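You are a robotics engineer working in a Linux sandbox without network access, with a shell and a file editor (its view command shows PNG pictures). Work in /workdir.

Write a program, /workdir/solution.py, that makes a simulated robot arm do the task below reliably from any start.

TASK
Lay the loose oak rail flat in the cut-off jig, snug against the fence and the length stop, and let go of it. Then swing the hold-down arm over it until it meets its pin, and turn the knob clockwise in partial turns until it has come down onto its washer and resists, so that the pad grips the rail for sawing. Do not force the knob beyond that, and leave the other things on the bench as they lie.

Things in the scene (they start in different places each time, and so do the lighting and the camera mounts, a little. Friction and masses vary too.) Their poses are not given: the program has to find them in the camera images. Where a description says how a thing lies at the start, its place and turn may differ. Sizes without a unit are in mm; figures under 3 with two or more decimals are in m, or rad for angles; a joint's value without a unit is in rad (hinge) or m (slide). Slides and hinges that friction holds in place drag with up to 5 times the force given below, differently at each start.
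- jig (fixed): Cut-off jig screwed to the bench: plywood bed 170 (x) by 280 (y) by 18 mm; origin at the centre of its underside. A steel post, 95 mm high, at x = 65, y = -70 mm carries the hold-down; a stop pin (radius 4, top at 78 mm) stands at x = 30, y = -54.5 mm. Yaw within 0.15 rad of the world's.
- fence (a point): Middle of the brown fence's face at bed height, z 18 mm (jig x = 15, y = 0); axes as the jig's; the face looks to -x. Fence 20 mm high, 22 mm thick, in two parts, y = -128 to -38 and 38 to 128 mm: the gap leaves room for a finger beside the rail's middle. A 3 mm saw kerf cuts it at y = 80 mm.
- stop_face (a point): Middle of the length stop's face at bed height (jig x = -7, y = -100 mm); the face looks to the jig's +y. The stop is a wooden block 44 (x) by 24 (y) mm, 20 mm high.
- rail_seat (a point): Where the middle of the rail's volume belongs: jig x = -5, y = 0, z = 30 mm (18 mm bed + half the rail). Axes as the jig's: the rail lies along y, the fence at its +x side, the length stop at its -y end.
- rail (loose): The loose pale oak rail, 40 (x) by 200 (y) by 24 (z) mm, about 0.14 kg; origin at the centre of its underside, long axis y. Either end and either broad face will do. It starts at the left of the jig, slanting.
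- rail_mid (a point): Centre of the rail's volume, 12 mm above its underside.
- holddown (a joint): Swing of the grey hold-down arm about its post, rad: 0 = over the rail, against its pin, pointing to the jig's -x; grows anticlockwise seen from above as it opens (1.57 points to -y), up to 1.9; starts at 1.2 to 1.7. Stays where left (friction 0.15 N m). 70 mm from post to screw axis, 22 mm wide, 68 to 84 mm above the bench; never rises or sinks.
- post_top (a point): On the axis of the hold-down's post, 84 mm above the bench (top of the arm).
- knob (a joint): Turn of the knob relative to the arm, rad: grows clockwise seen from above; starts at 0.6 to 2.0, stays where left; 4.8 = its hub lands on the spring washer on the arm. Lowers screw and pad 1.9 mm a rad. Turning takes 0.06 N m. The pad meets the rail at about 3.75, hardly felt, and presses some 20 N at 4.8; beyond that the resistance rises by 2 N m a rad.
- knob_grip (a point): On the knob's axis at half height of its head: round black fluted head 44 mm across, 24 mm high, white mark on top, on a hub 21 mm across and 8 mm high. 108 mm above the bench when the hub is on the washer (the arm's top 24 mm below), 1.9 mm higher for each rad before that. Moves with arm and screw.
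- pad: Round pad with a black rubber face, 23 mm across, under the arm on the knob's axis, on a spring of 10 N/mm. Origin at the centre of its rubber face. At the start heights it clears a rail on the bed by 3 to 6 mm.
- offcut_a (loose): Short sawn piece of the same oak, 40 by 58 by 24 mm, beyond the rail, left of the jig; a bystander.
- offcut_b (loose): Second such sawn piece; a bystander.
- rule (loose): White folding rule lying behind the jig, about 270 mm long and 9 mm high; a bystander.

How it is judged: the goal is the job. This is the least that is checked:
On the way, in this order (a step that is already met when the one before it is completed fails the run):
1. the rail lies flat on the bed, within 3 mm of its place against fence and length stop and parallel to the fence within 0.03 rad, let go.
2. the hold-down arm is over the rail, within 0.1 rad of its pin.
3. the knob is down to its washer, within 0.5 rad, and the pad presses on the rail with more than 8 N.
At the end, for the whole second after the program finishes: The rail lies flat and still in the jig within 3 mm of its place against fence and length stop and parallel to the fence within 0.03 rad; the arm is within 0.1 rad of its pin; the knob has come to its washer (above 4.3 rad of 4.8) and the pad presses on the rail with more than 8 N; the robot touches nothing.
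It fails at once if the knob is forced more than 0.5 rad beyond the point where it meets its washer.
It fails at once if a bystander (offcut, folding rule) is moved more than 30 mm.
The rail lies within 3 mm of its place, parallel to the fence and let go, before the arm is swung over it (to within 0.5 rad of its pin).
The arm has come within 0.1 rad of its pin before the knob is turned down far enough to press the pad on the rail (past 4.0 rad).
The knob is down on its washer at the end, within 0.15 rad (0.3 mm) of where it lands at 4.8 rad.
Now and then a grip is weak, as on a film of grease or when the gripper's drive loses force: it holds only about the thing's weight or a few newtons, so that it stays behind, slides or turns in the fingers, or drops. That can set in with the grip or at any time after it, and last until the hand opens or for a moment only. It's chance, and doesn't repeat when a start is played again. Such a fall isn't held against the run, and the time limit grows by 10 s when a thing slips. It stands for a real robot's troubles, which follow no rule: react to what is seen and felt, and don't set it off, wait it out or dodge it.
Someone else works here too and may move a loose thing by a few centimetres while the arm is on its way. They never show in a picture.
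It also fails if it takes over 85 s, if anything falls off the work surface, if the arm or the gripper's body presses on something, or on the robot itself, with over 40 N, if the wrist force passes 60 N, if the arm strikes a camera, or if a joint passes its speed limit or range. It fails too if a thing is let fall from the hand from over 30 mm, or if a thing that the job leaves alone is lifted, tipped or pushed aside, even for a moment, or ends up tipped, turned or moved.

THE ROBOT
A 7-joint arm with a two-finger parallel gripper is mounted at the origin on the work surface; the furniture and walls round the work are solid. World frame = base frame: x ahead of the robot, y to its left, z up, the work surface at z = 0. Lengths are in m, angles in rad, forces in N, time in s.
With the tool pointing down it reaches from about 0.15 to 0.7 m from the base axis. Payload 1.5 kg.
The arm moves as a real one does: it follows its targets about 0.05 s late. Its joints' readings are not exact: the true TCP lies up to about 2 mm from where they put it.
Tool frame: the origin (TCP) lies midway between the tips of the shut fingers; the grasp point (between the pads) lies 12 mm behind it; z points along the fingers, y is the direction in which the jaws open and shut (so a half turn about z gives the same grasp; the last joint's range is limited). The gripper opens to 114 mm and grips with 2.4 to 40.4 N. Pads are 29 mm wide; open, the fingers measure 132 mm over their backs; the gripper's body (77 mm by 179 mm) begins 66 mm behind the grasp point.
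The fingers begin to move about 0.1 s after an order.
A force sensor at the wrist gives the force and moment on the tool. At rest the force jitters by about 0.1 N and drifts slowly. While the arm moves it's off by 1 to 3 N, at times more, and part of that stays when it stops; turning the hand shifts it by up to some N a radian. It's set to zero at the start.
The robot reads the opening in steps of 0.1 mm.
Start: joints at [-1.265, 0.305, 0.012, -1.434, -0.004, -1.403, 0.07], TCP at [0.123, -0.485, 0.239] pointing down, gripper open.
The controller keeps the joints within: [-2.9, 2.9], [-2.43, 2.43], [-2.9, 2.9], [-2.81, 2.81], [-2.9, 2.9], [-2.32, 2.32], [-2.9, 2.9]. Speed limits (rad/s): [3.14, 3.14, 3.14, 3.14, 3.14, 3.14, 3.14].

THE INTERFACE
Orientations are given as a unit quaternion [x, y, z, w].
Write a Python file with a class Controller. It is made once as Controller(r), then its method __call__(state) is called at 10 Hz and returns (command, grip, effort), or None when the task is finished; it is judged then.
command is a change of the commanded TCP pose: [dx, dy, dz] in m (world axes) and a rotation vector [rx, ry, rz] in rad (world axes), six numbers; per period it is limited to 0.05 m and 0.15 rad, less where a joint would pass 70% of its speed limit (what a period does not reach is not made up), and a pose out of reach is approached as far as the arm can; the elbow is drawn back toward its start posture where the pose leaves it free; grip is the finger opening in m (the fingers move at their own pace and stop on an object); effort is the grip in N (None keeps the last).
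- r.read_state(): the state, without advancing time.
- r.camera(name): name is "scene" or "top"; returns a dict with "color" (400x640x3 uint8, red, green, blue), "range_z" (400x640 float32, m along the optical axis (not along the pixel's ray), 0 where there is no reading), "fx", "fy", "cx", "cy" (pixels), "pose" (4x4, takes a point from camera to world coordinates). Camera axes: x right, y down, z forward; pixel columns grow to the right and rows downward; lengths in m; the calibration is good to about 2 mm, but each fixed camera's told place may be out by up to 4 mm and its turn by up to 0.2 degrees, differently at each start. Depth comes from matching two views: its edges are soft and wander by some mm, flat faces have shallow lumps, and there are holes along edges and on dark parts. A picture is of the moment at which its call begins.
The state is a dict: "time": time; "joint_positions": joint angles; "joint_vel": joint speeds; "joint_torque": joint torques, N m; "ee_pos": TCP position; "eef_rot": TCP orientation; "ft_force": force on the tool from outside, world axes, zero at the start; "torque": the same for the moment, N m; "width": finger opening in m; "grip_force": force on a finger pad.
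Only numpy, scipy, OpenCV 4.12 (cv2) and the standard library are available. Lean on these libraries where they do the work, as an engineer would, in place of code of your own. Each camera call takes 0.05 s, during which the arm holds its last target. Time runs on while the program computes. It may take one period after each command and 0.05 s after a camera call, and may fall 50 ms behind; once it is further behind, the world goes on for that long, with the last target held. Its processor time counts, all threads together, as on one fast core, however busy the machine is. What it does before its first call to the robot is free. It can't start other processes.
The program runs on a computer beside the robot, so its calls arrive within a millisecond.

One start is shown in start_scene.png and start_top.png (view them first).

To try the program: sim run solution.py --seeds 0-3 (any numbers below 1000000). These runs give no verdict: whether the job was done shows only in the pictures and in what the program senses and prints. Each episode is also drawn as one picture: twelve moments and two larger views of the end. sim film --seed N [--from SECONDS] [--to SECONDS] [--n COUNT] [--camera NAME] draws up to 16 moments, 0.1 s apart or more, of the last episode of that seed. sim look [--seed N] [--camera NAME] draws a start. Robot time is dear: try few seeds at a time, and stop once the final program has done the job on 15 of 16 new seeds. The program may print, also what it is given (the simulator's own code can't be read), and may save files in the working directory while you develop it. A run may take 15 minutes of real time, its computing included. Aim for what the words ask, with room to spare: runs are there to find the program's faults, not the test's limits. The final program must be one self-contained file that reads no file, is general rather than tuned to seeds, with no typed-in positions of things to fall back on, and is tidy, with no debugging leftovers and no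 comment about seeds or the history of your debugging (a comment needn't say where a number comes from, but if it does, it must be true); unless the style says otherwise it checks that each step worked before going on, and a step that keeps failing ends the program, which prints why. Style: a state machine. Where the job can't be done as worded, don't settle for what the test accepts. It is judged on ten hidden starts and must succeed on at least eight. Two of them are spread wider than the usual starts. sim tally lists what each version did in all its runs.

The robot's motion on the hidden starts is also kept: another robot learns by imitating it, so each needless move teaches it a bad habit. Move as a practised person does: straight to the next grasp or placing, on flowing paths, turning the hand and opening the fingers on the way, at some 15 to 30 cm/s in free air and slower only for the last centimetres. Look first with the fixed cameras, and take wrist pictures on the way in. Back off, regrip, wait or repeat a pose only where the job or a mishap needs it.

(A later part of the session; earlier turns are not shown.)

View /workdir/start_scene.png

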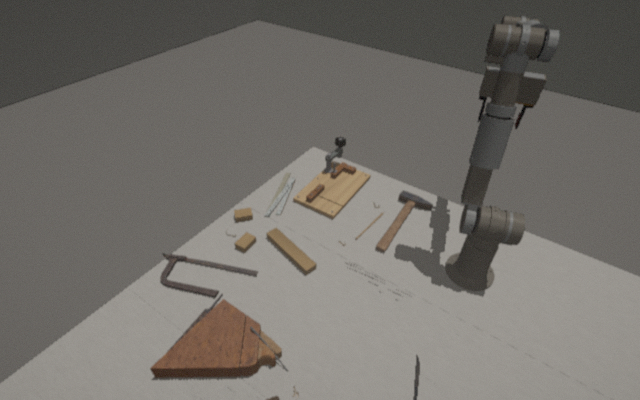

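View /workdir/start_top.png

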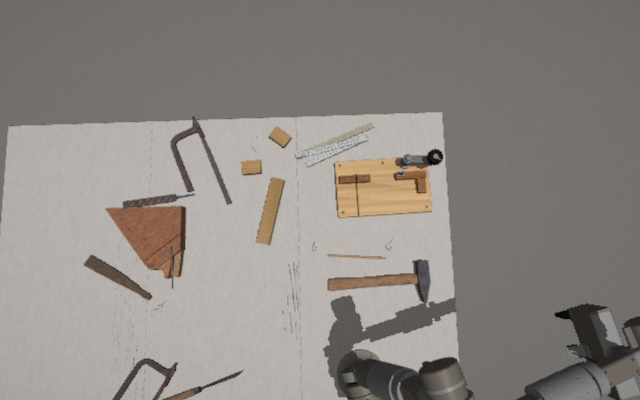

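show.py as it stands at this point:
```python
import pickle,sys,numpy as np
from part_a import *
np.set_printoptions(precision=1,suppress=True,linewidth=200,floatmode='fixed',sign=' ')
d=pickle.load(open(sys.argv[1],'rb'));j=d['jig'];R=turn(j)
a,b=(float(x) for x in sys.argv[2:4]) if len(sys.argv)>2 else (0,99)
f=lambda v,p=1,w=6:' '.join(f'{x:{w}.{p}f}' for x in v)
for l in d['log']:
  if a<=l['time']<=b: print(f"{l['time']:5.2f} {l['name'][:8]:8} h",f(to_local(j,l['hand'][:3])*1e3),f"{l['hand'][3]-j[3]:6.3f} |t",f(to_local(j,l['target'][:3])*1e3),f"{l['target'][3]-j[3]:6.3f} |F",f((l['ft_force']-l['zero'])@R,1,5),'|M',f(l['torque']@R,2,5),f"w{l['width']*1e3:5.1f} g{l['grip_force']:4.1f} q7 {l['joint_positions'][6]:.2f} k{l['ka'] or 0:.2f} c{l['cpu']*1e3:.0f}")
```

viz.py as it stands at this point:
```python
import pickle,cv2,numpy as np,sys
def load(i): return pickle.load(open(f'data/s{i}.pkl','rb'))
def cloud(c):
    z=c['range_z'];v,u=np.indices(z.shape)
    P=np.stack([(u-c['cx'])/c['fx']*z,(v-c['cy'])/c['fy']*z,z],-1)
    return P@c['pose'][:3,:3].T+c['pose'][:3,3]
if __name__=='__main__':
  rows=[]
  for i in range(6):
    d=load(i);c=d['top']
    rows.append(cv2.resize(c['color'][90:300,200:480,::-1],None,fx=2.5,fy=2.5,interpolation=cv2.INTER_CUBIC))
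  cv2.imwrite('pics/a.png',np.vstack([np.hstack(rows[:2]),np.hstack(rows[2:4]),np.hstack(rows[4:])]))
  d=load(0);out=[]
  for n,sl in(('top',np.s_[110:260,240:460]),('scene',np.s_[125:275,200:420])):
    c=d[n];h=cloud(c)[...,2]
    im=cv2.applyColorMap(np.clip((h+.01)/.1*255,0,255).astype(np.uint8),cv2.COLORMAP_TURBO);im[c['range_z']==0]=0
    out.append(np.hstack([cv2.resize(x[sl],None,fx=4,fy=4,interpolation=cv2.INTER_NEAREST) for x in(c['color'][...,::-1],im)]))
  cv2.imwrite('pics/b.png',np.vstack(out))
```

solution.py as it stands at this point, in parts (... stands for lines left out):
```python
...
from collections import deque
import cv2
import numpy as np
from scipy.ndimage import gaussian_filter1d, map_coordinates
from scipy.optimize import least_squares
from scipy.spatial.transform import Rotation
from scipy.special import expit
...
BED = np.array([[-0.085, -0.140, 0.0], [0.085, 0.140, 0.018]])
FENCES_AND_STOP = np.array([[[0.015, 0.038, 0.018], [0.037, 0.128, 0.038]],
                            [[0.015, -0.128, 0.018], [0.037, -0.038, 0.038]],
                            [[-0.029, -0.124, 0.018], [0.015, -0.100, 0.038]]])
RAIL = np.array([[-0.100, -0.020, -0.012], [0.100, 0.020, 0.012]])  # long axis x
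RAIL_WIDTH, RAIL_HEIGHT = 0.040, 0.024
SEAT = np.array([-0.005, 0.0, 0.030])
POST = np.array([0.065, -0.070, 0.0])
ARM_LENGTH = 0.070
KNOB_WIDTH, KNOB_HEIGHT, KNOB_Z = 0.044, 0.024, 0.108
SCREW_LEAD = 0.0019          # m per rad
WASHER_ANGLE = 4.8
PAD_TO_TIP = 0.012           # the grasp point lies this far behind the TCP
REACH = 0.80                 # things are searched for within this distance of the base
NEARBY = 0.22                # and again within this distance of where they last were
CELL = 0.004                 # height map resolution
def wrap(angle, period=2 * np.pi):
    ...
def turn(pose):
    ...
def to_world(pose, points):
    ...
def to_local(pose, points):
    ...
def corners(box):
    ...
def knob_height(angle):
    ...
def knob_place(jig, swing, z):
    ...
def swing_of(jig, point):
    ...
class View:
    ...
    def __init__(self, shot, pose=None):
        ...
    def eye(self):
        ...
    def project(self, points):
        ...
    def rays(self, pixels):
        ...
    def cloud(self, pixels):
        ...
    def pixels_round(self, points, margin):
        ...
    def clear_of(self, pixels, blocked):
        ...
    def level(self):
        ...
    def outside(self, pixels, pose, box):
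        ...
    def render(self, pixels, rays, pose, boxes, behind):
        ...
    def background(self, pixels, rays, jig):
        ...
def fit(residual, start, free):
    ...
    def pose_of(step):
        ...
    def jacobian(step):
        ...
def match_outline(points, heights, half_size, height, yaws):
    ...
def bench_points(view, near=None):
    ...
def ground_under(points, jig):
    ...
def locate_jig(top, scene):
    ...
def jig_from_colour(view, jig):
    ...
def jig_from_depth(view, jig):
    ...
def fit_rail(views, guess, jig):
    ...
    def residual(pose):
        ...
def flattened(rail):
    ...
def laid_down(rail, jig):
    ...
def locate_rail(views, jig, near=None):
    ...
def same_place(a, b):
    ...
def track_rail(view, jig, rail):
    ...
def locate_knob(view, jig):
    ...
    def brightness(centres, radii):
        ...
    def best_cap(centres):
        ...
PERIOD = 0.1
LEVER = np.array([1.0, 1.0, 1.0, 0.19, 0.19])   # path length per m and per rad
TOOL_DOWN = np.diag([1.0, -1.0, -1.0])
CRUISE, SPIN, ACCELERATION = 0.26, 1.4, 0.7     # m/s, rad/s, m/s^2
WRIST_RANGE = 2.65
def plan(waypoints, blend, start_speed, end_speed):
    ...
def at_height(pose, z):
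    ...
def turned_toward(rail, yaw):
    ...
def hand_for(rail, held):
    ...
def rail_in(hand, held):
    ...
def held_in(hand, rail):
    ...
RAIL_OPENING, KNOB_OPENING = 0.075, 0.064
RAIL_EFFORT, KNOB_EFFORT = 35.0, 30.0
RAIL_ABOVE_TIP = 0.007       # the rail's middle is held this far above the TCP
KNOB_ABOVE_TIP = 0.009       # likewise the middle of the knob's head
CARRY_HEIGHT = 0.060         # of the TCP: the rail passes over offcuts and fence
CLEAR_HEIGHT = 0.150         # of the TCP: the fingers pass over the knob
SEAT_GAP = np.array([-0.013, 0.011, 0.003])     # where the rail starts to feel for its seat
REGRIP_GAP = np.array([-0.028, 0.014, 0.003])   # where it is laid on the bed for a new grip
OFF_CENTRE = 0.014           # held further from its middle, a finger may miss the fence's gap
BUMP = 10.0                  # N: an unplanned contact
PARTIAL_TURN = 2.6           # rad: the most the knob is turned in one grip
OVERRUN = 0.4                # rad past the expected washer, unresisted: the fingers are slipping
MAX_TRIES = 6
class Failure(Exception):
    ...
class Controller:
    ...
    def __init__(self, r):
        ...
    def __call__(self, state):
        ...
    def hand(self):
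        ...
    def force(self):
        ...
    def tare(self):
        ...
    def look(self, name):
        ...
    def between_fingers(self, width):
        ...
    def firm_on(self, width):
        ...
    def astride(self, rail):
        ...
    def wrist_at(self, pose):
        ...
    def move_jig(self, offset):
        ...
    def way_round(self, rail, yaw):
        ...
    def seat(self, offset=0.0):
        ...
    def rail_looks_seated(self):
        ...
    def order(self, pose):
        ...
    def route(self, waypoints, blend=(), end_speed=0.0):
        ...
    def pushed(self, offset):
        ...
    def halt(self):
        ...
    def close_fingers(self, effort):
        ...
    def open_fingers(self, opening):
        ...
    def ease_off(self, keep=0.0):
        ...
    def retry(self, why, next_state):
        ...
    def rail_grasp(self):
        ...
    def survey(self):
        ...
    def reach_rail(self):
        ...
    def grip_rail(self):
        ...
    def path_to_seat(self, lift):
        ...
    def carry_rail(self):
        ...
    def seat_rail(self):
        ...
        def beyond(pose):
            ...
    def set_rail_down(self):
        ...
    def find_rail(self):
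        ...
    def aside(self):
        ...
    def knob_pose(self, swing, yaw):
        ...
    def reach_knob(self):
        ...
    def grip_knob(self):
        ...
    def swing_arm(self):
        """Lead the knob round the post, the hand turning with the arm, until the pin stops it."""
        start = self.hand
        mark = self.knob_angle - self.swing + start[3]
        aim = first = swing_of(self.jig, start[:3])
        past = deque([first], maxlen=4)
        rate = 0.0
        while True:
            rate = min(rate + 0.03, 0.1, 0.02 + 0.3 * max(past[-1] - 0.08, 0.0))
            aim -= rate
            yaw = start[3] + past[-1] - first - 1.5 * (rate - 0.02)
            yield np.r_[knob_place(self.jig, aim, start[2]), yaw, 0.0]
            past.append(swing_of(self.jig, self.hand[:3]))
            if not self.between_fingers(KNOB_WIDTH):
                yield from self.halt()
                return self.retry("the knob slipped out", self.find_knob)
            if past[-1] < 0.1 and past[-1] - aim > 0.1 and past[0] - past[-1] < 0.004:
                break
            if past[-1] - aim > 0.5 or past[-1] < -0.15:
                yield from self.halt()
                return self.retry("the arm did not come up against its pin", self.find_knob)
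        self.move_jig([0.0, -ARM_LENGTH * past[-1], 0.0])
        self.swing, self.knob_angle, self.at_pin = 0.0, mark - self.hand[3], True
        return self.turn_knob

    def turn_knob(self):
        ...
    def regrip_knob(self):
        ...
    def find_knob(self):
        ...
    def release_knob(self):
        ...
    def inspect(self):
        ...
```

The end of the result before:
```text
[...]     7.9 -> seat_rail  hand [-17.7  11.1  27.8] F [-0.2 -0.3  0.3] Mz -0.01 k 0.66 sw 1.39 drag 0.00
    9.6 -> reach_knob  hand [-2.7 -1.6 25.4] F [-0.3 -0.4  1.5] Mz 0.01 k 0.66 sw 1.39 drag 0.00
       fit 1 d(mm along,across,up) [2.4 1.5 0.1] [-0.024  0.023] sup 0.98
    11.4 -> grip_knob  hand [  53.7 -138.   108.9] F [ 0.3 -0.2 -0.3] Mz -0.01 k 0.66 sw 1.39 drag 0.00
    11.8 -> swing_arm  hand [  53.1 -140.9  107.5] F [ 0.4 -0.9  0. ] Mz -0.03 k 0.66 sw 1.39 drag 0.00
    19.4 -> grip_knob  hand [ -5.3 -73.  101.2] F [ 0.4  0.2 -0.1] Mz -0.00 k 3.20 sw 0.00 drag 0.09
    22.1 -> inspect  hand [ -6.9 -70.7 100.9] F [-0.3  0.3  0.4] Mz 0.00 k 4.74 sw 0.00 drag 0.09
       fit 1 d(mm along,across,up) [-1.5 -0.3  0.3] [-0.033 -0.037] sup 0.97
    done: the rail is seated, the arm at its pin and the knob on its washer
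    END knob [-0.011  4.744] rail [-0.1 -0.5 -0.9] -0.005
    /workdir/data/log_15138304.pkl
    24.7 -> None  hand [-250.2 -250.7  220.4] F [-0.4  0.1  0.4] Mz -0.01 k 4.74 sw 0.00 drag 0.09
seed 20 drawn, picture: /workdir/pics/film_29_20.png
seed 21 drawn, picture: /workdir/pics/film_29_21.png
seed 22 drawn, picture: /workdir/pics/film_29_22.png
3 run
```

```bash
cd /workdir; python3 - <<'E'
import pickle,numpy as np
np.set_printoptions(precision=2,suppress=True,linewidth=200)
for f in('15137541','15138542','15138304'):
  L=pickle.load(open(f'data/log_{f}.pkl','rb'))['log']
  Q=np.array([l['joint_positions'] for l in L]);F=np.array([np.linalg.norm(l['ft_force']) for l in L])
  print(Q.min(0),Q.max(0),F.max(),L[F.argmax()]['time'],L[F.argmax()]['name'],max(l['cpu'] for l in L[1:200]))
E
python3 show.py data/log_15138304.pkl 9.3 16 | cut -c1-165
```

View /workdir/pics/film_29_22.png

```text
[-1.26 -0.11 -0.43 -2.05 -0.25 -1.4  -1.71] [ 0.33  0.64  0.51 -1.25  0.26 -0.78  2.25] 13.016176490056106 16.1833 turn_knob 0.023394719000000008
[-1.26 -0.15 -0.47 -2.07 -0.24 -1.4  -1.61] [ 0.34  0.62  0.53 -1.28  0.29 -0.8   2.11] 11.351060074621515 8.525 seat_rail 0.012277568999999988
[-1.26 -0.34 -0.4  -2.21 -0.29 -1.4  -1.63] [ 0.61  0.75  0.72 -1.03  0.28 -0.8   2.19] 18.329429529342047 15.3333 turn_knob 0.012820198999999977
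 9.38 seat_rai h   -4.9   -4.6   23.4  1.568 |t   -5.6   -1.9   26.4  1.568 |F  -2.7   1.8   0.4 |M  0.65  0.49 -0.00 w 39.9 g35.0 q7 -1.56 k0.66 c0
 9.48 seat_rai h   -4.9   -4.6   23.9  1.568 |t   -5.6   -1.9   26.4  1.568 |F  -0.9   1.6  -1.0 |M  0.39  0.23 -0.01 w 39.9 g35.0 q7 -1.56 k0.66 c0
 9.58 reach_kn h   -2.7   -6.6   25.4  1.564 |t   -5.6   -1.9   29.6  1.568 |F  -0.3  -0.4   1.5 |M  0.04  0.00  0.01 w 46.8 g 0.0 q7 -1.56 k0.66 c0
 9.68 reach_kn h   -4.3   -7.5   27.4  1.560 |t   -5.6   -1.9   39.0  1.568 |F   0.0   0.6   0.7 |M  0.02  0.00  0.01 w 57.6 g 0.0 q7 -1.56 k0.66 c0
 9.78 reach_kn h   -8.6   -6.6   33.0  1.559 |t   -5.6   -1.9   54.8  1.568 |F  -0.8  -0.9   0.6 |M  0.03  0.05 -0.02 w 63.2 g 0.0 q7 -1.56 k0.66 c0
 9.88 reach_kn h   -7.7   -4.3   46.1  1.562 |t   -5.6   -1.9   76.8  1.563 |F  -0.2  -0.2   1.4 |M  0.03  0.01 -0.02 w 64.0 g 0.0 q7 -1.56 k0.66 c0
 9.98 reach_kn h   -6.6   -2.8   65.6  1.561 |t   -5.4   -2.5  101.5  1.550 |F   1.1  -0.4   1.0 |M  0.04 -0.01 -0.02 w 64.0 g 0.0 q7 -1.57 k0.66 c0
10.08 reach_kn h   -6.1   -1.8   89.6  1.556 |t   -3.1   -8.1  123.5  1.533 |F   2.0   0.7   0.6 |M  0.03 -0.00 -0.01 w 64.0 g 0.0 q7 -1.56 k0.66 c0
10.18 reach_kn h   -4.3   -2.8  113.7  1.545 |t    1.7  -19.8  138.9  1.514 |F   0.3   1.1   2.0 |M  0.07 -0.01 -0.01 w 64.0 g 0.0 q7 -1.56 k0.66 c0
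10.28 reach_kn h   -0.1  -10.3  133.0  1.528 |t    9.0  -37.4  147.7  1.493 |F   0.6   0.3   1.3 |M  0.08  0.02 -0.00 w 64.0 g 0.0 q7 -1.56 k0.66 c0
10.38 reach_kn h    6.3  -25.0  148.1  1.508 |t   18.2  -59.9  150.0  1.471 |F   0.0   0.5   0.5 |M  0.07  0.02 -0.01 w 64.0 g 0.0 q7 -1.57 k0.66 c0
10.48 reach_kn h   14.9  -45.6  154.8  1.486 |t   27.6  -82.7  150.0  1.450 |F  -0.7   0.3   0.4 |M  0.07 -0.00  0.02 w 64.0 g 0.0 q7 -1.58 k0.66 c0
10.58 reach_kn h   23.7  -68.9  155.6  1.463 |t   36.9 -105.5  150.0  1.430 |F  -1.8  -0.5  -0.1 |M  0.03  0.02 -0.00 w 64.0 g 0.0 q7 -1.59 k0.66 c0
10.68 reach_kn h   33.0  -92.0  155.3  1.442 |t   44.8 -124.7  149.8  1.412 |F  -0.1   0.6  -1.0 |M  0.05 -0.01 -0.02 w 64.0 g 0.0 q7 -1.61 k0.66 c0
10.78 reach_kn h   42.0 -115.1  155.1  1.419 |t   50.0 -137.4  144.6  1.400 |F  -1.0  -1.0   0.9 |M  0.03  0.01  0.02 w 64.0 g 0.0 q7 -1.62 k0.66 c0
10.88 reach_kn h   47.7 -136.8  153.0  1.397 |t   52.4 -143.2  133.2  1.395 |F  -1.4  -1.8   0.5 |M -0.10  0.02 -0.01 w 64.0 g 0.0 q7 -1.62 k0.66 c0
10.98 reach_kn h   49.6 -146.0  144.2  1.387 |t   52.7 -144.0  122.5  1.394 |F  -0.0  -1.2   0.1 |M -0.03  0.00 -0.02 w 64.0 g 0.0 q7 -1.63 k0.66 c0
11.08 reach_kn h   54.2 -144.5  131.9  1.390 |t   52.7 -144.0  114.9  1.394 |F   0.4   0.2  -0.4 |M  0.05  0.00 -0.02 w 64.0 g 0.0 q7 -1.63 k0.66 c0
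11.18 reach_kn h   56.0 -141.6  121.6  1.395 |t   52.7 -144.0  109.4  1.394 |F  -0.3   0.3  -0.7 |M  0.02  0.01  0.00 w 64.0 g 0.0 q7 -1.63 k0.66 c0
11.28 reach_kn h   53.5 -141.5  113.6  1.395 |t   52.7 -144.0  106.9  1.394 |F  -0.2  -0.4  -0.3 |M  0.06  0.06 -0.02 w 64.0 g 0.0 q7 -1.63 k0.66 c1
11.38 grip_kno h   53.7 -143.1  108.9  1.393 |t   52.7 -144.0  106.9  1.394 |F   0.3  -0.2  -0.3 |M  0.02  0.00 -0.01 w 64.0 g 0.0 q7 -1.63 k0.66 c10
11.53 grip_kno h   52.3 -144.5  107.5  1.391 |t   52.7 -144.0  106.9  1.394 |F  -0.1  -0.5  -0.7 |M  0.05  0.02 -0.01 w 64.0 g 0.0 q7 -1.63 k0.66 c0
11.63 grip_kno h   52.2 -145.3  107.5  1.390 |t   52.7 -144.0  106.9  1.394 |F  -0.1  -0.6  -0.3 |M  0.02 -0.01 -0.01 w 57.0 g 0.0 q7 -1.63 k0.66 c0
11.73 grip_kno h   52.1 -145.8  107.5  1.389 |t   52.7 -144.0  106.9  1.394 |F   0.0  -0.6  -0.5 |M  0.02 -0.01  0.01 w 46.2 g 0.0 q7 -1.63 k0.66 c0
11.83 swing_ar h   53.1 -146.0  107.5  1.388 |t   51.4 -143.7  107.5  1.373 |F   0.4  -0.9   0.0 |M -0.04  0.01 -0.03 w 43.6 g30.0 q7 -1.63 k0.66 c0
11.93 swing_ar h   53.1 -146.0  107.4  1.386 |t   47.3 -142.8  107.5  1.327 |F   0.4  -0.1   4.1 |M  0.15 -0.00  0.08 w 43.6 g30.0 q7 -1.63 k0.66 c0
12.03 swing_ar h   52.7 -145.9  107.3  1.350 |t   41.3 -140.9  107.5  1.276 |F   3.2  -1.6   6.3 |M -0.13 -0.41  0.06 w 43.7 g30.0 q7 -1.59 k0.66 c0
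12.13 swing_ar h   51.1 -145.6  107.2  1.301 |t   34.8 -138.2  107.5  1.240 |F   8.7  -3.4   4.3 |M -0.38 -1.13 -0.02 w 43.7 g30.0 q7 -1.55 k0.66 c0
12.23 swing_ar h   45.6 -144.3  107.2  1.244 |t   28.6 -134.9  107.5  1.160 |F   9.2  -3.7   3.2 |M -0.40 -1.31 -0.13 w 43.7 g30.1 q7 -1.50 k0.66 c0
12.33 swing_ar h   38.7 -142.2  107.3  1.183 |t   22.9 -131.0  107.5  1.060 |F   8.4  -4.6   3.3 |M -0.43 -1.18 -0.13 w 43.7 g30.1 q7 -1.44 k0.66 c0
12.43 swing_ar h   32.3 -139.5  107.3  1.094 |t   17.5 -126.5  107.5  0.964 |F   7.2  -4.2   3.4 |M -0.39 -1.18 -0.08 w 43.7 g30.0 q7 -1.36 k0.66 c0
12.53 swing_ar h   26.0 -136.1  107.3  0.999 |t   12.6 -121.5  107.5  0.865 |F   6.7  -4.0   3.7 |M -0.36 -1.06 -0.04 w 43.7 g30.0 q7 -1.27 k0.66 c0
12.63 swing_ar h   20.0 -132.1  107.3  0.903 |t    8.2 -116.0  107.5  0.766 |F   6.8  -4.4   3.8 |M -0.39 -0.91  0.02 w 43.7 g30.0 q7 -1.18 k0.66 c0
12.73 swing_ar h   14.8 -127.8  107.3  0.813 |t    4.4 -110.1  107.5  0.673 |F   6.4  -5.1   4.2 |M -0.48 -0.85  0.06 w 43.7 g30.0 q7 -1.09 k0.66 c0
12.83 swing_ar h   10.0 -123.1  107.2  0.716 |t    1.2 -103.9  107.5  0.581 |F   5.0  -6.0   3.2 |M -0.54 -0.76  0.03 w 43.7 g30.0 q7 -0.99 k0.66 c0
12.93 swing_ar h    5.8 -118.2  107.2  0.622 |t   -1.3  -97.4  107.5  0.493 |F   5.0  -6.3   3.0 |M -0.62 -0.67  0.01 w 43.7 g30.0 q7 -0.90 k0.66 c0
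13.03 swing_ar h    2.2 -113.3  107.2  0.529 |t   -3.2  -90.7  107.5  0.409 |F   3.9  -6.6   2.4 |M -0.60 -0.66  0.05 w 43.7 g30.1 q7 -0.81 k0.66 c0
13.13 swing_ar h   -0.9 -108.3  107.2  0.441 |t   -4.5  -83.8  107.5  0.330 |F   3.9  -7.3   1.4 |M -0.60 -0.66  0.04 w 43.7 g30.1 q7 -0.72 k0.66 c0
13.23 swing_ar h   -3.6 -102.8  107.2  0.358 |t   -5.0  -76.8  107.5  0.247 |F   3.2  -7.8   2.7 |M -0.71 -0.44  0.02 w 43.7 g30.1 q7 -0.63 k0.66 c0
13.33 swing_ar h   -5.9  -97.2  107.2  0.276 |t   -4.9  -70.7  107.5  0.185 |F   0.3  -7.5   4.1 |M -0.79 -0.18  0.01 w 43.7 g30.1 q7 -0.55 k0.66 c0
13.43 swing_ar h   -7.5  -91.9  107.2  0.201 |t   -4.4  -66.2  107.5  0.144 |F  -0.8  -9.0   4.3 |M -0.85  0.10 -0.01 w 43.7 g30.1 q7 -0.47 k0.66 c0
13.53 swing_ar h   -8.6  -87.5  107.2  0.141 |t   -4.0  -63.1  107.5  0.111 |F  -2.1  -8.2   4.0 |M -0.86  0.29 -0.03 w 43.7 g30.1 q7 -0.40 k0.66 c0
13.63 swing_ar h   -9.2  -84.6  107.2  0.102 |t   -3.5  -60.7  107.5  0.089 |F  -2.0  -9.1   4.3 |M -0.95  0.30 -0.06 w 43.7 g30.1 q7 -0.36 k0.66 c0
13.73 swing_ar h   -9.6  -82.4  107.2  0.073 |t   -3.1  -59.0  107.5  0.073 |F  -2.1  -8.4   4.1 |M -0.96  0.28 -0.04 w 43.7 g30.1 q7 -0.33 k0.66 c0
13.83 swing_ar h   -9.8  -80.9  107.2  0.053 |t   -2.8  -57.6  107.5  0.061 |F  -2.2  -7.9   3.8 |M -0.90  0.27 -0.02 w 43.7 g30.1 q7 -0.30 k0.66 c0
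13.93 swing_ar h   -9.9  -79.8  107.2  0.038 |t   -2.4  -56.2  107.5  0.046 |F  -2.6  -8.5   4.1 |M -0.92  0.37 -0.03 w 43.7 g30.1 q7 -0.28 k0.66 c1
14.03 swing_ar h  -10.0  -78.7  107.2  0.024 |t   -2.0  -54.9  107.5  0.031 |F  -3.3  -8.9   4.3 |M -0.91  0.48 -0.05 w 43.7 g30.1 q7 -0.27 k0.66 c0
14.13 swing_ar h  -10.1  -77.6  107.2  0.009 |t   -1.6  -53.6  107.5  0.016 |F  -4.1  -8.8   5.1 |M -0.89  0.63 -0.06 w 43.7 g30.1 q7 -0.25 k0.66 c1
14.23 swing_ar h  -10.1  -76.5  107.2 -0.006 |t   -1.2  -52.2  107.5  0.001 |F  -5.0  -8.4   5.3 |M -0.88  0.72 -0.04 w 43.7 g30.1 q7 -0.23 k0.66 c0
14.33 swing_ar h  -10.2  -75.3  107.2 -0.022 |t   -0.7  -50.9  107.5 -0.014 |F  -5.3  -8.4   5.1 |M -0.86  0.83 -0.04 w 43.7 g30.1 q7 -0.21 k0.66 c0
14.43 swing_ar h  -10.2  -74.2  107.2 -0.037 |t   -0.2  -49.6  107.5 -0.029 |F  -5.7  -8.2   5.5 |M -0.83  0.95 -0.04 w 43.7 g30.1 q7 -0.19 k0.66 c0
14.53 swing_ar h  -10.2  -73.0  107.2 -0.053 |t    0.3  -48.3  107.5 -0.045 |F  -6.6  -8.3   5.9 |M -0.82  1.03 -0.03 w 43.7 g30.1 q7 -0.17 k0.66 c0
14.63 swing_ar h  -10.2  -71.8  107.2 -0.069 |t    0.9  -47.0  107.5 -0.061 |F  -6.5  -8.3   6.2 |M -0.80  1.15 -0.05 w 43.7 g30.1 q7 -0.15 k0.66 c0
14.73 swing_ar h  -10.2  -70.6  107.2 -0.085 |t    1.4  -45.7  107.5 -0.077 |F  -8.0  -7.9   6.8 |M -0.78  1.21 -0.04 w 43.7 g30.1 q7 -0.13 k0.66 c0
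14.83 swing_ar h  -10.2  -70.2  107.2 -0.090 |t    2.0  -44.5  107.5 -0.082 |F  -7.8  -9.0   7.0 |M -0.87  1.26  0.03 w 43.7 g30.1 q7 -0.12 k0.66 c0
14.93 swing_ar h  -10.2  -70.0  107.2 -0.102 |t    2.7  -43.2  107.5 -0.084 |F  -8.6 -10.1   7.1 |M -1.05  1.32 -0.02 w 43.7 g30.1 q7 -0.11 k0.66 c0
15.03 swing_ar h  -10.1  -69.9  107.2 -0.106 |t    3.3  -42.0  107.5 -0.086 |F  -8.7 -11.3   6.7 |M -1.25  1.40 -0.01 w 43.7 g30.1 q7 -0.10 k0.66 c0
15.13 swing_ar h  -10.1  -69.7  107.2 -0.118 |t    4.0  -40.8  107.5 -0.088 |F  -9.0 -12.0   6.8 |M -1.38  1.45 -0.06 w 43.7 g30.1 q7 -0.08 k0.66 c0
15.23 swing_ar h  -10.1  -69.7  107.2 -0.121 |t    4.7  -39.5  107.5 -0.089 |F  -9.4 -13.2   7.2 |M -1.46  1.52 -0.03 w 43.7 g30.1 q7 -0.08 k0.66 c0
15.33 turn_kno h  -10.1  -69.6  107.1 -0.123 |t   -7.0  -72.5  108.6 -0.168 |F  -9.9 -13.6   7.9 |M -1.61  1.59 -0.06 w 43.7 g30.2 q7 -0.07 k0.78 c0
15.43 turn_kno h  -10.3  -70.6  107.0 -0.146 |t   -8.0  -72.7  109.9 -0.258 |F  -6.6  -2.0   8.9 |M  0.28  0.83  0.09 w 43.7 g30.0 q7 -0.08 k0.80 c0
15.53 turn_kno h  -10.4  -71.0  107.0 -0.214 |t   -8.0  -72.0  109.6 -0.393 |F  -2.6   2.7   2.0 |M  0.47  0.38  0.09 w 43.6 g30.0 q7 -0.02 k0.87 c0
15.63 turn_kno h  -10.4  -70.2  106.8 -0.326 |t   -8.0  -71.5  108.7 -0.528 |F  -0.2   1.2  -3.2 |M  0.19 -0.03  0.09 w 43.6 g30.0 q7 0.08 k0.98 c0
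15.73 turn_kno h  -10.1  -69.5  106.5 -0.458 |t   -7.9  -71.2  108.4 -0.663 |F   0.6   0.6  -0.5 |M  0.08 -0.04  0.09 w 43.6 g30.0 q7 0.21 k1.11 c0
15.83 turn_kno h   -9.8  -68.8  106.2 -0.592 |t   -7.9  -70.9  108.0 -0.798 |F   0.1   0.5  -0.8 |M  0.08  0.02  0.09 w 43.6 g30.0 q7 0.33 k1.25 c1
15.93 turn_kno h   -9.3  -68.2  106.0 -0.727 |t   -7.9  -70.5  107.7 -0.933 |F  -0.1   1.2  -0.0 |M  0.09  0.01  0.10 w 43.6 g30.0 q7 0.46 k1.38 c0
```

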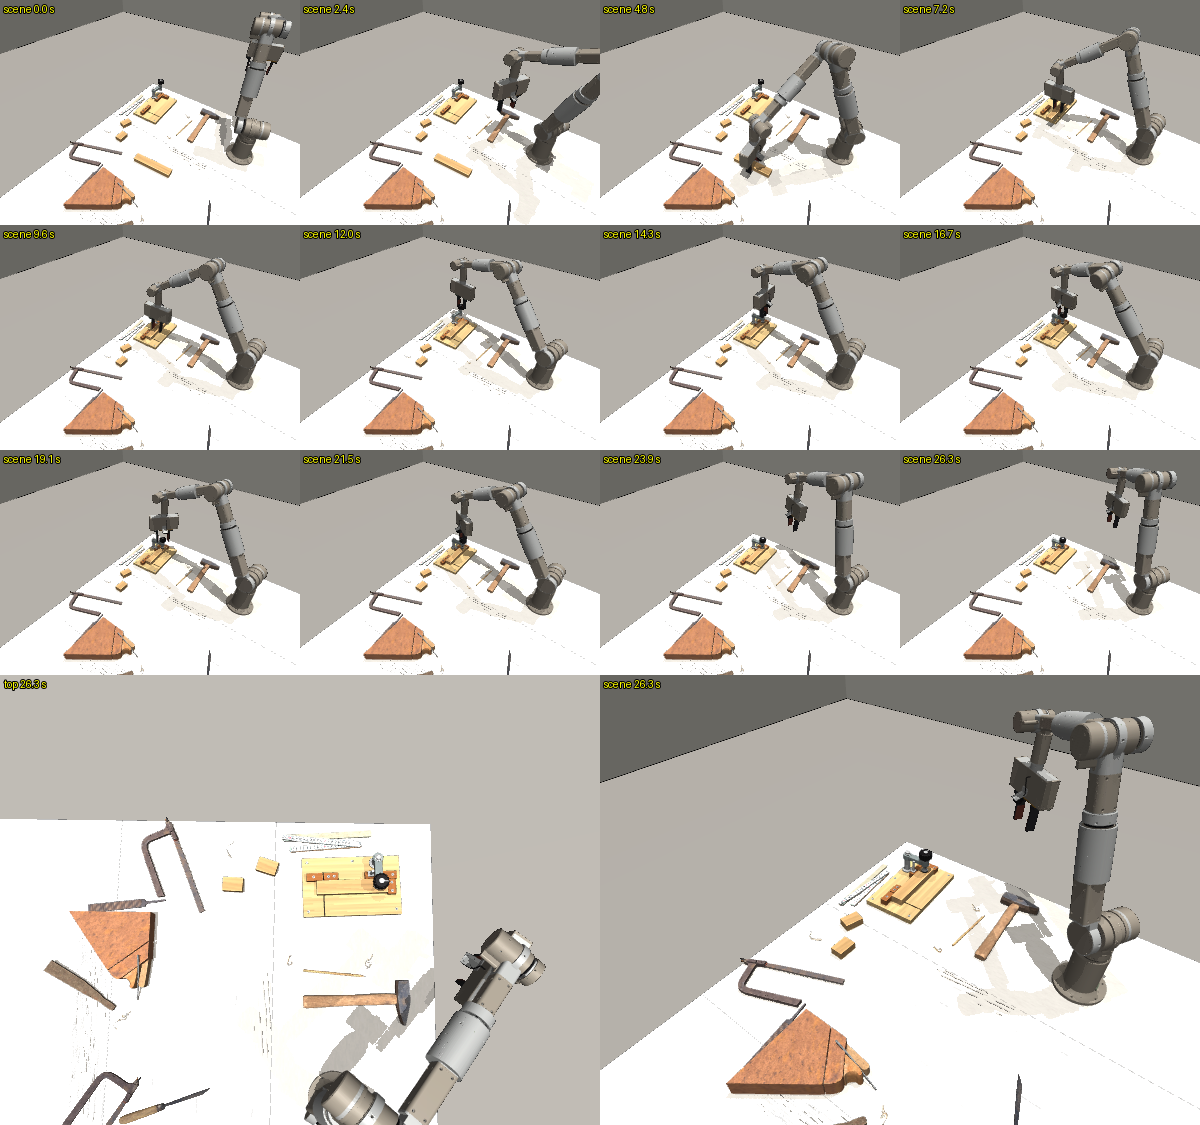

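```bash
cd /workdir; python3 - <<'E'
s=open('part_b.py').read()
def rep(a,b):
    global s
    assert s.count(a)==1,a
    s=s.replace(a,b)
rep('''            yaw = start[3] + past[-1] - first - 1.5 * (rate - 0.02)
            yield np.r_[knob_place(self.jig, aim, start[2]), yaw, 0.0]
''','''            ahead = past[-1] - 1.5 * (rate - 0.02)
            # The robot gives under the arm's drag, so the target leads along the tangent.
            lead = ARM_LENGTH * (ahead - aim) * np.array([-np.sin(ahead), np.cos(ahead), 0.0])
            position = knob_place(self.jig, ahead, start[2]) + turn(self.jig) @ lead
            yield np.r_[position, start[3] + ahead - first, 0.0]
''')
rep("past[-1] - aim > 0.5 or past[-1] < -0.15","past[-1] - aim > 0.65 or past[-1] < -0.2")
open('part_b.py','w').write(s)
E
cat part_a.py part_b.py > solution.py; sim run solution.py --seeds 100-107
```

```text
seed 100: ran (23.48 s, 0.18 s of it while the program computed)
  peaks (forces smoothed over 0.04 s; joint_speed as a share of its limit): {'wrist_N': 12.53, 'joint_speed': 0.4}
  printed:
    done: the rail is seated, the arm at its pin and the knob on its washer
seed 101: ran (23.39 s, 0.19 s of it while the program computed)
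  peaks (forces smoothed over 0.04 s; joint_speed as a share of its limit): {'wrist_N': 9.92, 'joint_speed': 0.5}
  printed:
    done: the rail is seated, the arm at its pin and the knob on its washer
seed 102: ran (24.08 s, 0.18 s of it while the program computed)
  peaks (forces smoothed over 0.04 s; joint_speed as a share of its limit): {'wrist_N': 16.42, 'joint_speed': 0.41}; upsets: ['rail was moved 26 mm at 2.9 s']
  printed:
    3.8 s, reach_rail: the rail has moved
    done: the rail is seated, the arm at its pin and the knob on its washer
seed 103: ran (23.48 s, 0.18 s of it while the program computed)
  peaks (forces smoothed over 0.04 s; joint_speed as a share of its limit): {'wrist_N': 12.17, 'joint_speed': 0.41}; upsets: ['rail was moved 18 mm at 3.1 s']
  printed:
    4.0 s, reach_rail: the rail has moved
    done: the rail is seated, the arm at its pin and the knob on its washer
seed 104: ran (23.04 s, 0.14 s of it while the program computed)
  peaks (forces smoothed over 0.04 s; joint_speed as a share of its limit): {'wrist_N': 11.89, 'joint_speed': 0.41}
  printed:
    done: the rail is seated, the arm at its pin and the knob on its washer
seed 105: ran (22.76 s, 0.16 s of it while the program computed)
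  peaks (forces smoothed over 0.04 s; joint_speed as a share of its limit): {'wrist_N': 10.68, 'joint_speed': 0.41}; upsets: ['rail was moved 29 mm at 3.3 s']
  printed:
    4.0 s, reach_rail: the rail has moved
    done: the rail is seated, the arm at its pin and the knob on its washer
seed 106: ran (22.77 s, 0.17 s of it while the program computed)
  peaks (forces smoothed over 0.04 s; joint_speed as a share of its limit): {'wrist_N': 14.55, 'joint_speed': 0.4}
  printed:
    done: the rail is seated, the arm at its pin and the knob on its washer
seed 107: ran (22.72 s, 0.12 s of it while the program computed)
  peaks (forces smoothed over 0.04 s; joint_speed as a share of its limit): {'wrist_N': 9.79, 'joint_speed': 0.41}
  printed:
    done: the rail is seated, the arm at its pin and the knob on its washer
seed 100 drawn, picture: /workdir/pics/film_37_100.png
seed 101 drawn, picture: /workdir/pics/film_37_101.png
seed 102 drawn, picture: /workdir/pics/film_37_102.png
seed 103 drawn, picture: /workdir/pics/film_37_103.png
seed 104 drawn, picture: /workdir/pics/film_37_104.png
seed 105 drawn, picture: /workdir/pics/film_37_105.png
seed 106 drawn, picture: /workdir/pics/film_37_106.png
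seed 107 drawn, picture: /workdir/pics/film_37_107.png
8 run
```

```bash
cd /workdir; sim run solution.py --seeds 108-115; sim tally solution.py
```

```text
seed 108: ran (23.41 s, 0.11 s of it while the program computed)
  peaks (forces smoothed over 0.04 s; joint_speed as a share of its limit): {'wrist_N': 12.59, 'joint_speed': 0.58}; upsets: ['rail was moved 27 mm at 3.0 s']
  printed:
    3.8 s, reach_rail: the rail has moved
    done: the rail is seated, the arm at its pin and the knob on its washer
seed 109: ran (23.18 s, 0.18 s of it while the program computed)
  peaks (forces smoothed over 0.04 s; joint_speed as a share of its limit): {'wrist_N': 13.58, 'joint_speed': 0.4}
  printed:
    done: the rail is seated, the arm at its pin and the knob on its washer
seed 110: ran (22.74 s, 0.14 s of it while the program computed)
  peaks (forces smoothed over 0.04 s; joint_speed as a share of its limit): {'wrist_N': 12.21, 'joint_speed': 0.4}
  printed:
    done: the rail is seated, the arm at its pin and the knob on its washer
seed 111: ran (22.47 s, 0.17 s of it while the program computed)
  peaks (forces smoothed over 0.04 s; joint_speed as a share of its limit): {'wrist_N': 12.39, 'joint_speed': 0.41}
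  printed:
    done: the rail is seated, the arm at its pin and the knob on its washer
seed 112: ran (22.47 s, 0.17 s of it while the program computed)
  peaks (forces smoothed over 0.04 s; joint_speed as a share of its limit): {'wrist_N': 13.43, 'joint_speed': 0.41}
  printed:
    done: the rail is seated, the arm at its pin and the knob on its washer
seed 113: ran (21.87 s, 0.17 s of it while the program computed)
  peaks (forces smoothed over 0.04 s; joint_speed as a share of its limit): {'wrist_N': 11.81, 'joint_speed': 0.4}
  printed:
    done: the rail is seated, the arm at its pin and the knob on its washer
seed 114: ran (23.07 s, 0.17 s of it while the program computed)
  peaks (forces smoothed over 0.04 s; joint_speed as a share of its limit): {'wrist_N': 10.83, 'joint_speed': 0.41}
  printed:
    done: the rail is seated, the arm at its pin and the knob on its washer
seed 115: ran (23.46 s, 0.16 s of it while the program computed)
  peaks (forces smoothed over 0.04 s; joint_speed as a share of its limit): {'wrist_N': 10.33, 'joint_speed': 0.41}
  printed:
    done: the rail is seated, the arm at its pin and the knob on its washer
seed 108 drawn, picture: /workdir/pics/film_45_108.png
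seed 109 drawn, picture: /workdir/pics/film_45_109.png
seed 110 drawn, picture: /workdir/pics/film_45_110.png
seed 111 drawn, picture: /workdir/pics/film_45_111.png
seed 112 drawn, picture: /workdir/pics/film_45_112.png
seed 113 drawn, picture: /workdir/pics/film_45_113.png
seed 114 drawn, picture: /workdir/pics/film_45_114.png
seed 115 drawn, picture: /workdir/pics/film_45_115.png
8 run
versions 1-5: 15 runs
version 6, dev_dropmid.py: 1 runs, on seeds 8; peak wrist force 12 N, highest fall 1 mm, largest shift of a thing to be left alone 0 mm
version 7, dev_dropjig.py: 1 runs, on seeds 9; peak wrist force 13 N, highest fall 0 mm, largest shift of a thing to be left alone 0 mm
version 8, dev_knob.py: 1 runs, on seeds 10; peak wrist force 10 N, highest fall 0 mm, largest shift of a thing to be left alone 0 mm
version 9, dev_seat.py: 1 runs, on seeds 11; peak wrist force 12 N, highest fall 0 mm, largest shift of a thing to be left alone 0 mm
version 10, dev_dropmid.py: 1 runs, on seeds 12; peak wrist force 15 N, highest fall 27 mm, largest shift of a thing to be left alone 0 mm
version 11, dev_dropjig.py: 1 runs, on seeds 13; peak wrist force 10 N, highest fall 15 mm, largest shift of a thing to be left alone 0 mm
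version 12, dev_swing.py: 1 runs, on seeds 14; peak wrist force 17 N, highest fall 1 mm, largest shift of a thing to be left alone 0 mm
version 13, dev_seat.py: 1 runs, on seeds 15; peak wrist force 13 N, highest fall 0 mm, largest shift of a thing to be left alone 0 mm
version 14, dev_dropmid.py: 1 runs, on seeds 12; peak wrist force 11 N, highest fall 28 mm, largest shift of a thing to be left alone 0 mm
version 15, dev_dropedge.py: 2 runs, on seeds 16-17; peak wrist force 12 N, highest fall 22 mm, largest shift of a thing to be left alone 0 mm
version 16, dev.py: 3 runs, on seeds 20-22; peak wrist force 18 N, highest fall 0 mm, largest shift of a thing to be left alone 0 mm
version 17, solution.py as it stands: 16 runs, on seeds 100-115; peak wrist force 16 N, highest fall 0 mm, largest shift of a thing to be left alone 0 mm
```

```bash
cd /workdir; python3 - <<'E'
import cv2,glob,numpy as np
T=[]
for s in range(100,116):
    im=cv2.imread(glob.glob(f'pics/film_*_{s}.png')[0]);row=[]
    for x0 in(0,600):
        p=im[675:,x0:x0+600].astype(int)
        m=((p[...,2]-p[...,0]>50)&(p[...,1]>130)).astype(np.uint8)
        m=cv2.morphologyEx(m,cv2.MORPH_CLOSE,np.ones((7,7)))
        if x0: m[290:]=0
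        else: m[:,:235]=0
        n,l,st,c=cv2.connectedComponentsWithStats(m);u,v=c[1+st[1:,4].argmax()].astype(int)
        w=(30,50)[x0>0]+15
        q=p[v-50:v+35,u-w:u+w].astype(np.uint8);row.append(cv2.resize(q,None,fx=2.7,fy=2.7,interpolation=cv2.INTER_CUBIC))
    t=np.hstack(row);cv2.putText(t,str(s),(3,18),0,.6,(255,0,0),2);T.append(t)
T+=[0*T[0]]*2
cv2.imwrite('pics/a.png',np.vstack([np.hstack(T[i:i+3]) for i in range(0,18,3)]))
E
python3 -m pyflakes solution.py 2>/dev/null; awk 'length>100' solution.py; wc -l solution.py; sed -n 1,45p solution.py; grep -n -i -E "seed|debug|open\(" solution.py
```

View /workdir/pics/a.png

```text
956 solution.py
"""Seat the oak rail in the cut-off jig, swing the hold-down over it and tighten the knob.

The fixed cameras give the poses of jig, rail and knob; the last millimetres against
fence, length stop, pin and washer are felt with the wrist sensor.
"""
from collections import deque

import cv2
import numpy as np
from scipy.ndimage import gaussian_filter1d, map_coordinates
from scipy.optimize import least_squares
from scipy.spatial.transform import Rotation
from scipy.special import expit

cv2.setNumThreads(1)

# Geometry in m. Boxes are (low corner, high corner) in the frame of their thing.
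BED = np.array([[-0.085, -0.140, 0.0], [0.085, 0.140, 0.018]])
FENCES_AND_STOP = np.array([[[0.015, 0.038, 0.018], [0.037, 0.128, 0.038]],
                            [[0.015, -0.128, 0.018], [0.037, -0.038, 0.038]],
                            [[-0.029, -0.124, 0.018], [0.015, -0.100, 0.038]]])
RAIL = np.array([[-0.100, -0.020, -0.012], [0.100, 0.020, 0.012]])  # long axis x
RAIL_WIDTH, RAIL_HEIGHT = 0.040, 0.024
SEAT = np.array([-0.005, 0.0, 0.030])
POST = np.array([0.065, -0.070, 0.0])
ARM_LENGTH = 0.070
KNOB_WIDTH, KNOB_HEIGHT, KNOB_Z = 0.044, 0.024, 0.108
SCREW_LEAD = 0.0019          # m per rad
WASHER_ANGLE = 4.8
PAD_TO_TIP = 0.012           # the grasp point lies this far behind the TCP
REACH = 0.80                 # things are searched for within this distance of the base
NEARBY = 0.22                # and again within this distance of where they last were
CELL = 0.004                 # height map resolution


def wrap(angle, period=2 * np.pi):
    return (angle + period / 2) % period - period / 2


def turn(pose):
    """Rotation matrix of a pose (x, y, z, yaw, pitch)."""
    cy, sy, cp, sp = np.cos(pose[3]), np.sin(pose[3]), np.cos(pose[4]), np.sin(pose[4])
    return np.array([[cy * cp, -sy, cy * sp], [sy * cp, cy, sy * sp], [-sp, 0.0, cp]])
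```

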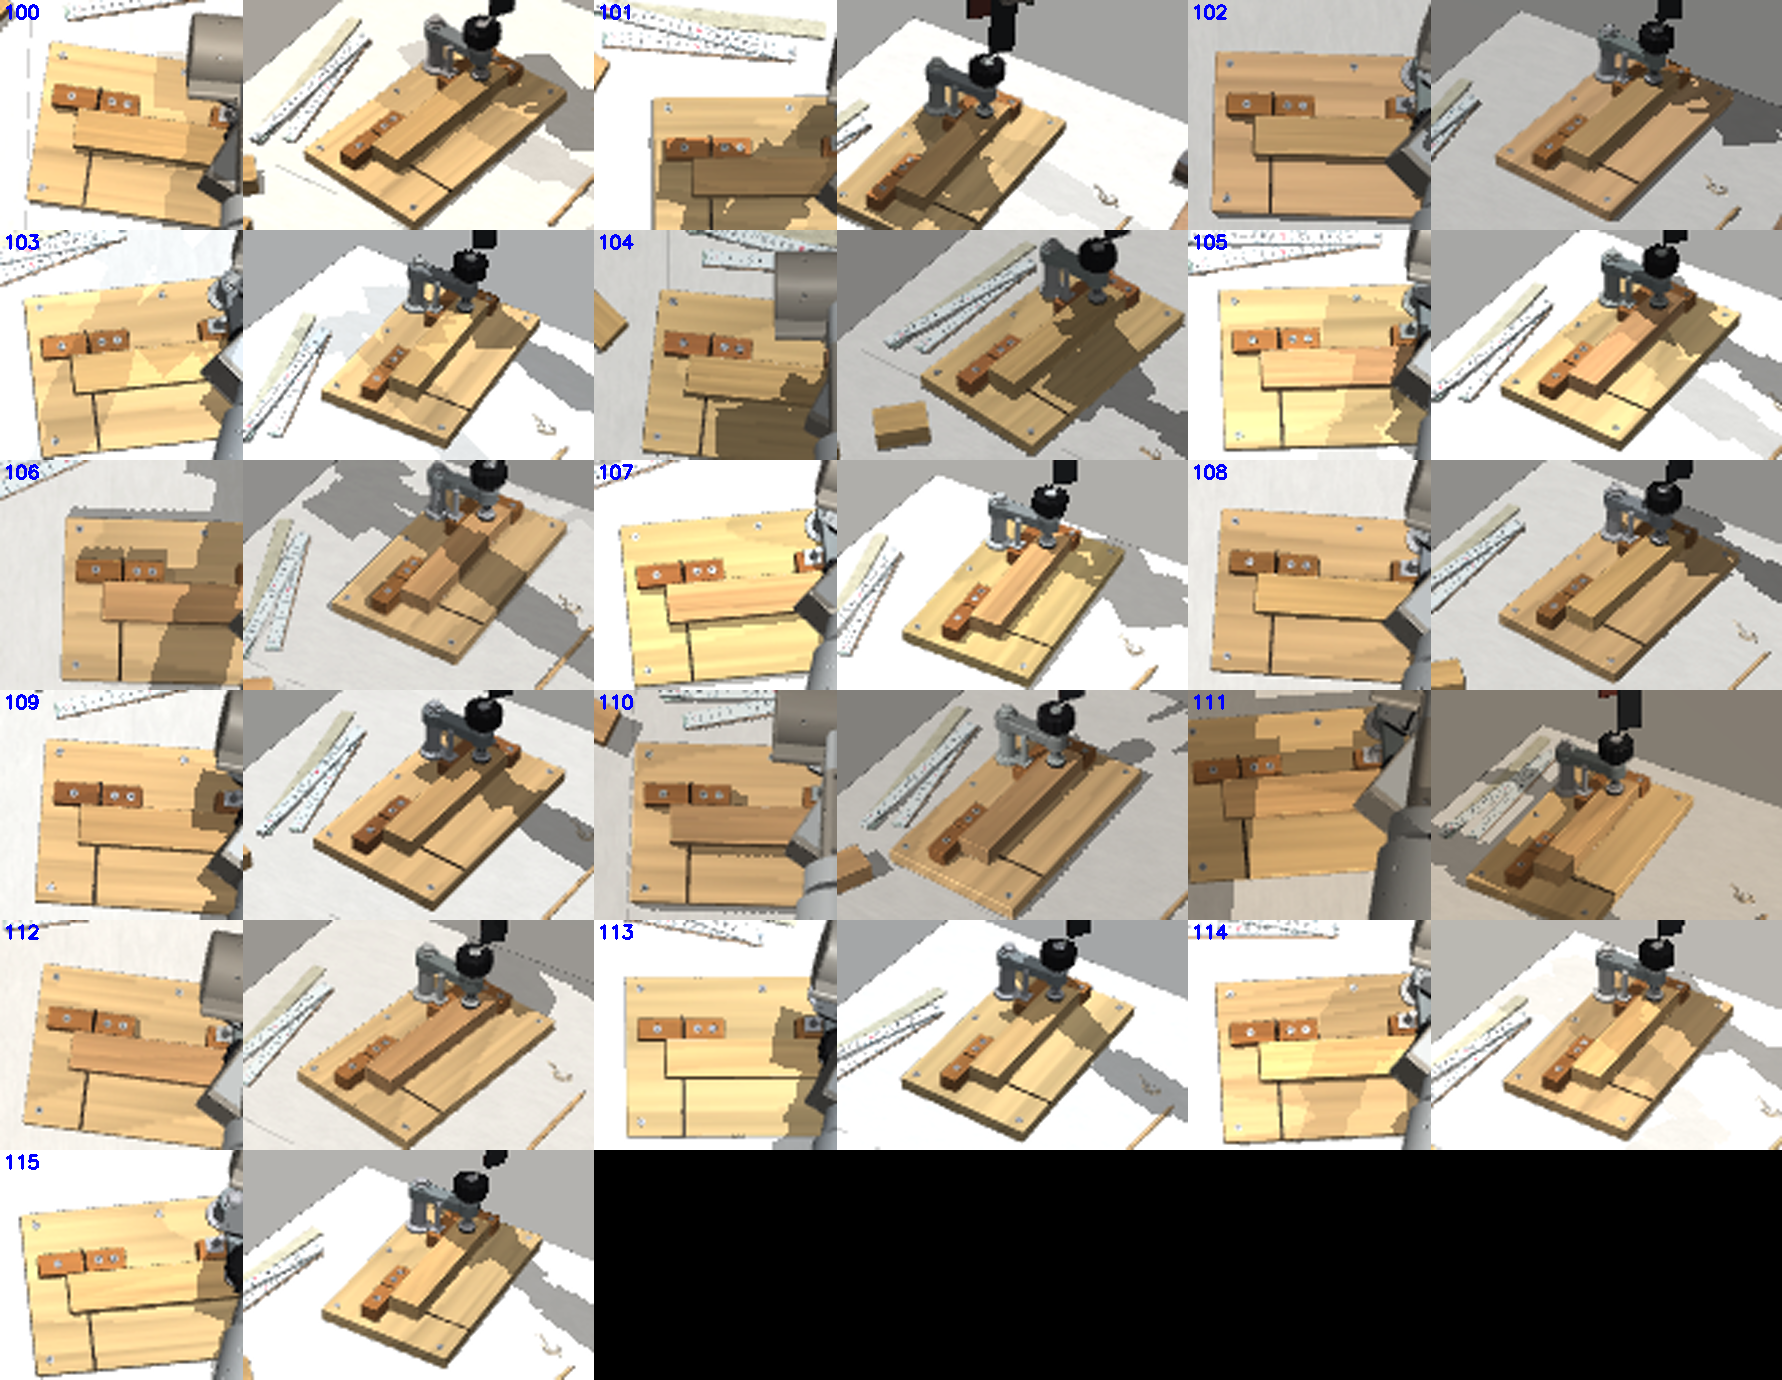

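```bash
cd /workdir; cp solution.py /tmp/ran.py; sed -i '/^PAD_TO_TIP/d' solution.py; diff /tmp/ran.py solution.py; python3 -W error - <<'E'
import re,ast,numpy as np,solution as S
src=open('solution.py').read()
names=set(re.findall(r'def (\w+)',src))|{n.id for n in ast.walk(ast.parse(src)) if isinstance(n,ast.Name) and n.id.isupper()}
print('unused',[n for n in names if len(re.findall(r'\b'+n+r'\b',src))<2])
a=np.array([.4,.2,.033,1.,0]);b=S.at_height(a,.005)
for w,bl,v in(([a,a],[],0),([a,a,b],[.02],0),([a,a,a],[.02],0),([a,a+[0,0,.01,0,0],a,b],[.02,.02],.15),([a,a+1e-4],[],.05)):
    p=np.array(S.plan(w,bl,v,0));print(len(p),np.isfinite(p).all(),abs(p[-1]-w[-1]).max().round(6),abs(np.diff(np.vstack([a,p]),axis=0)).max().round(4))
E
mkdir -p dev; mv dev*.py part_?.py t?.py probe.py show.py viz.py o.txt data dev/; rm -rf __pycache__; ls
```

```text
30d29
< PAD_TO_TIP = 0.012           # the grasp point lies this far behind the TCP
unused ['__call__']
1 True 0.0 0.0
5 True 0.0 0.0088
1 True 0.0 0.0
6 True 0.0 0.0102
1 True 0.0 0.0001
dev
pics
solution.py
start_scene.png
start_top.png
Exception ignored in: <_io.FileIO name='solution.py' mode='rb' closefd=True>
Traceback (most recent call last):
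  File "<stdin>", line 2, in <module>
ResourceWarning: unclosed file <_io.TextIOWrapper name='solution.py' mode='r' encoding='UTF-8'>
```

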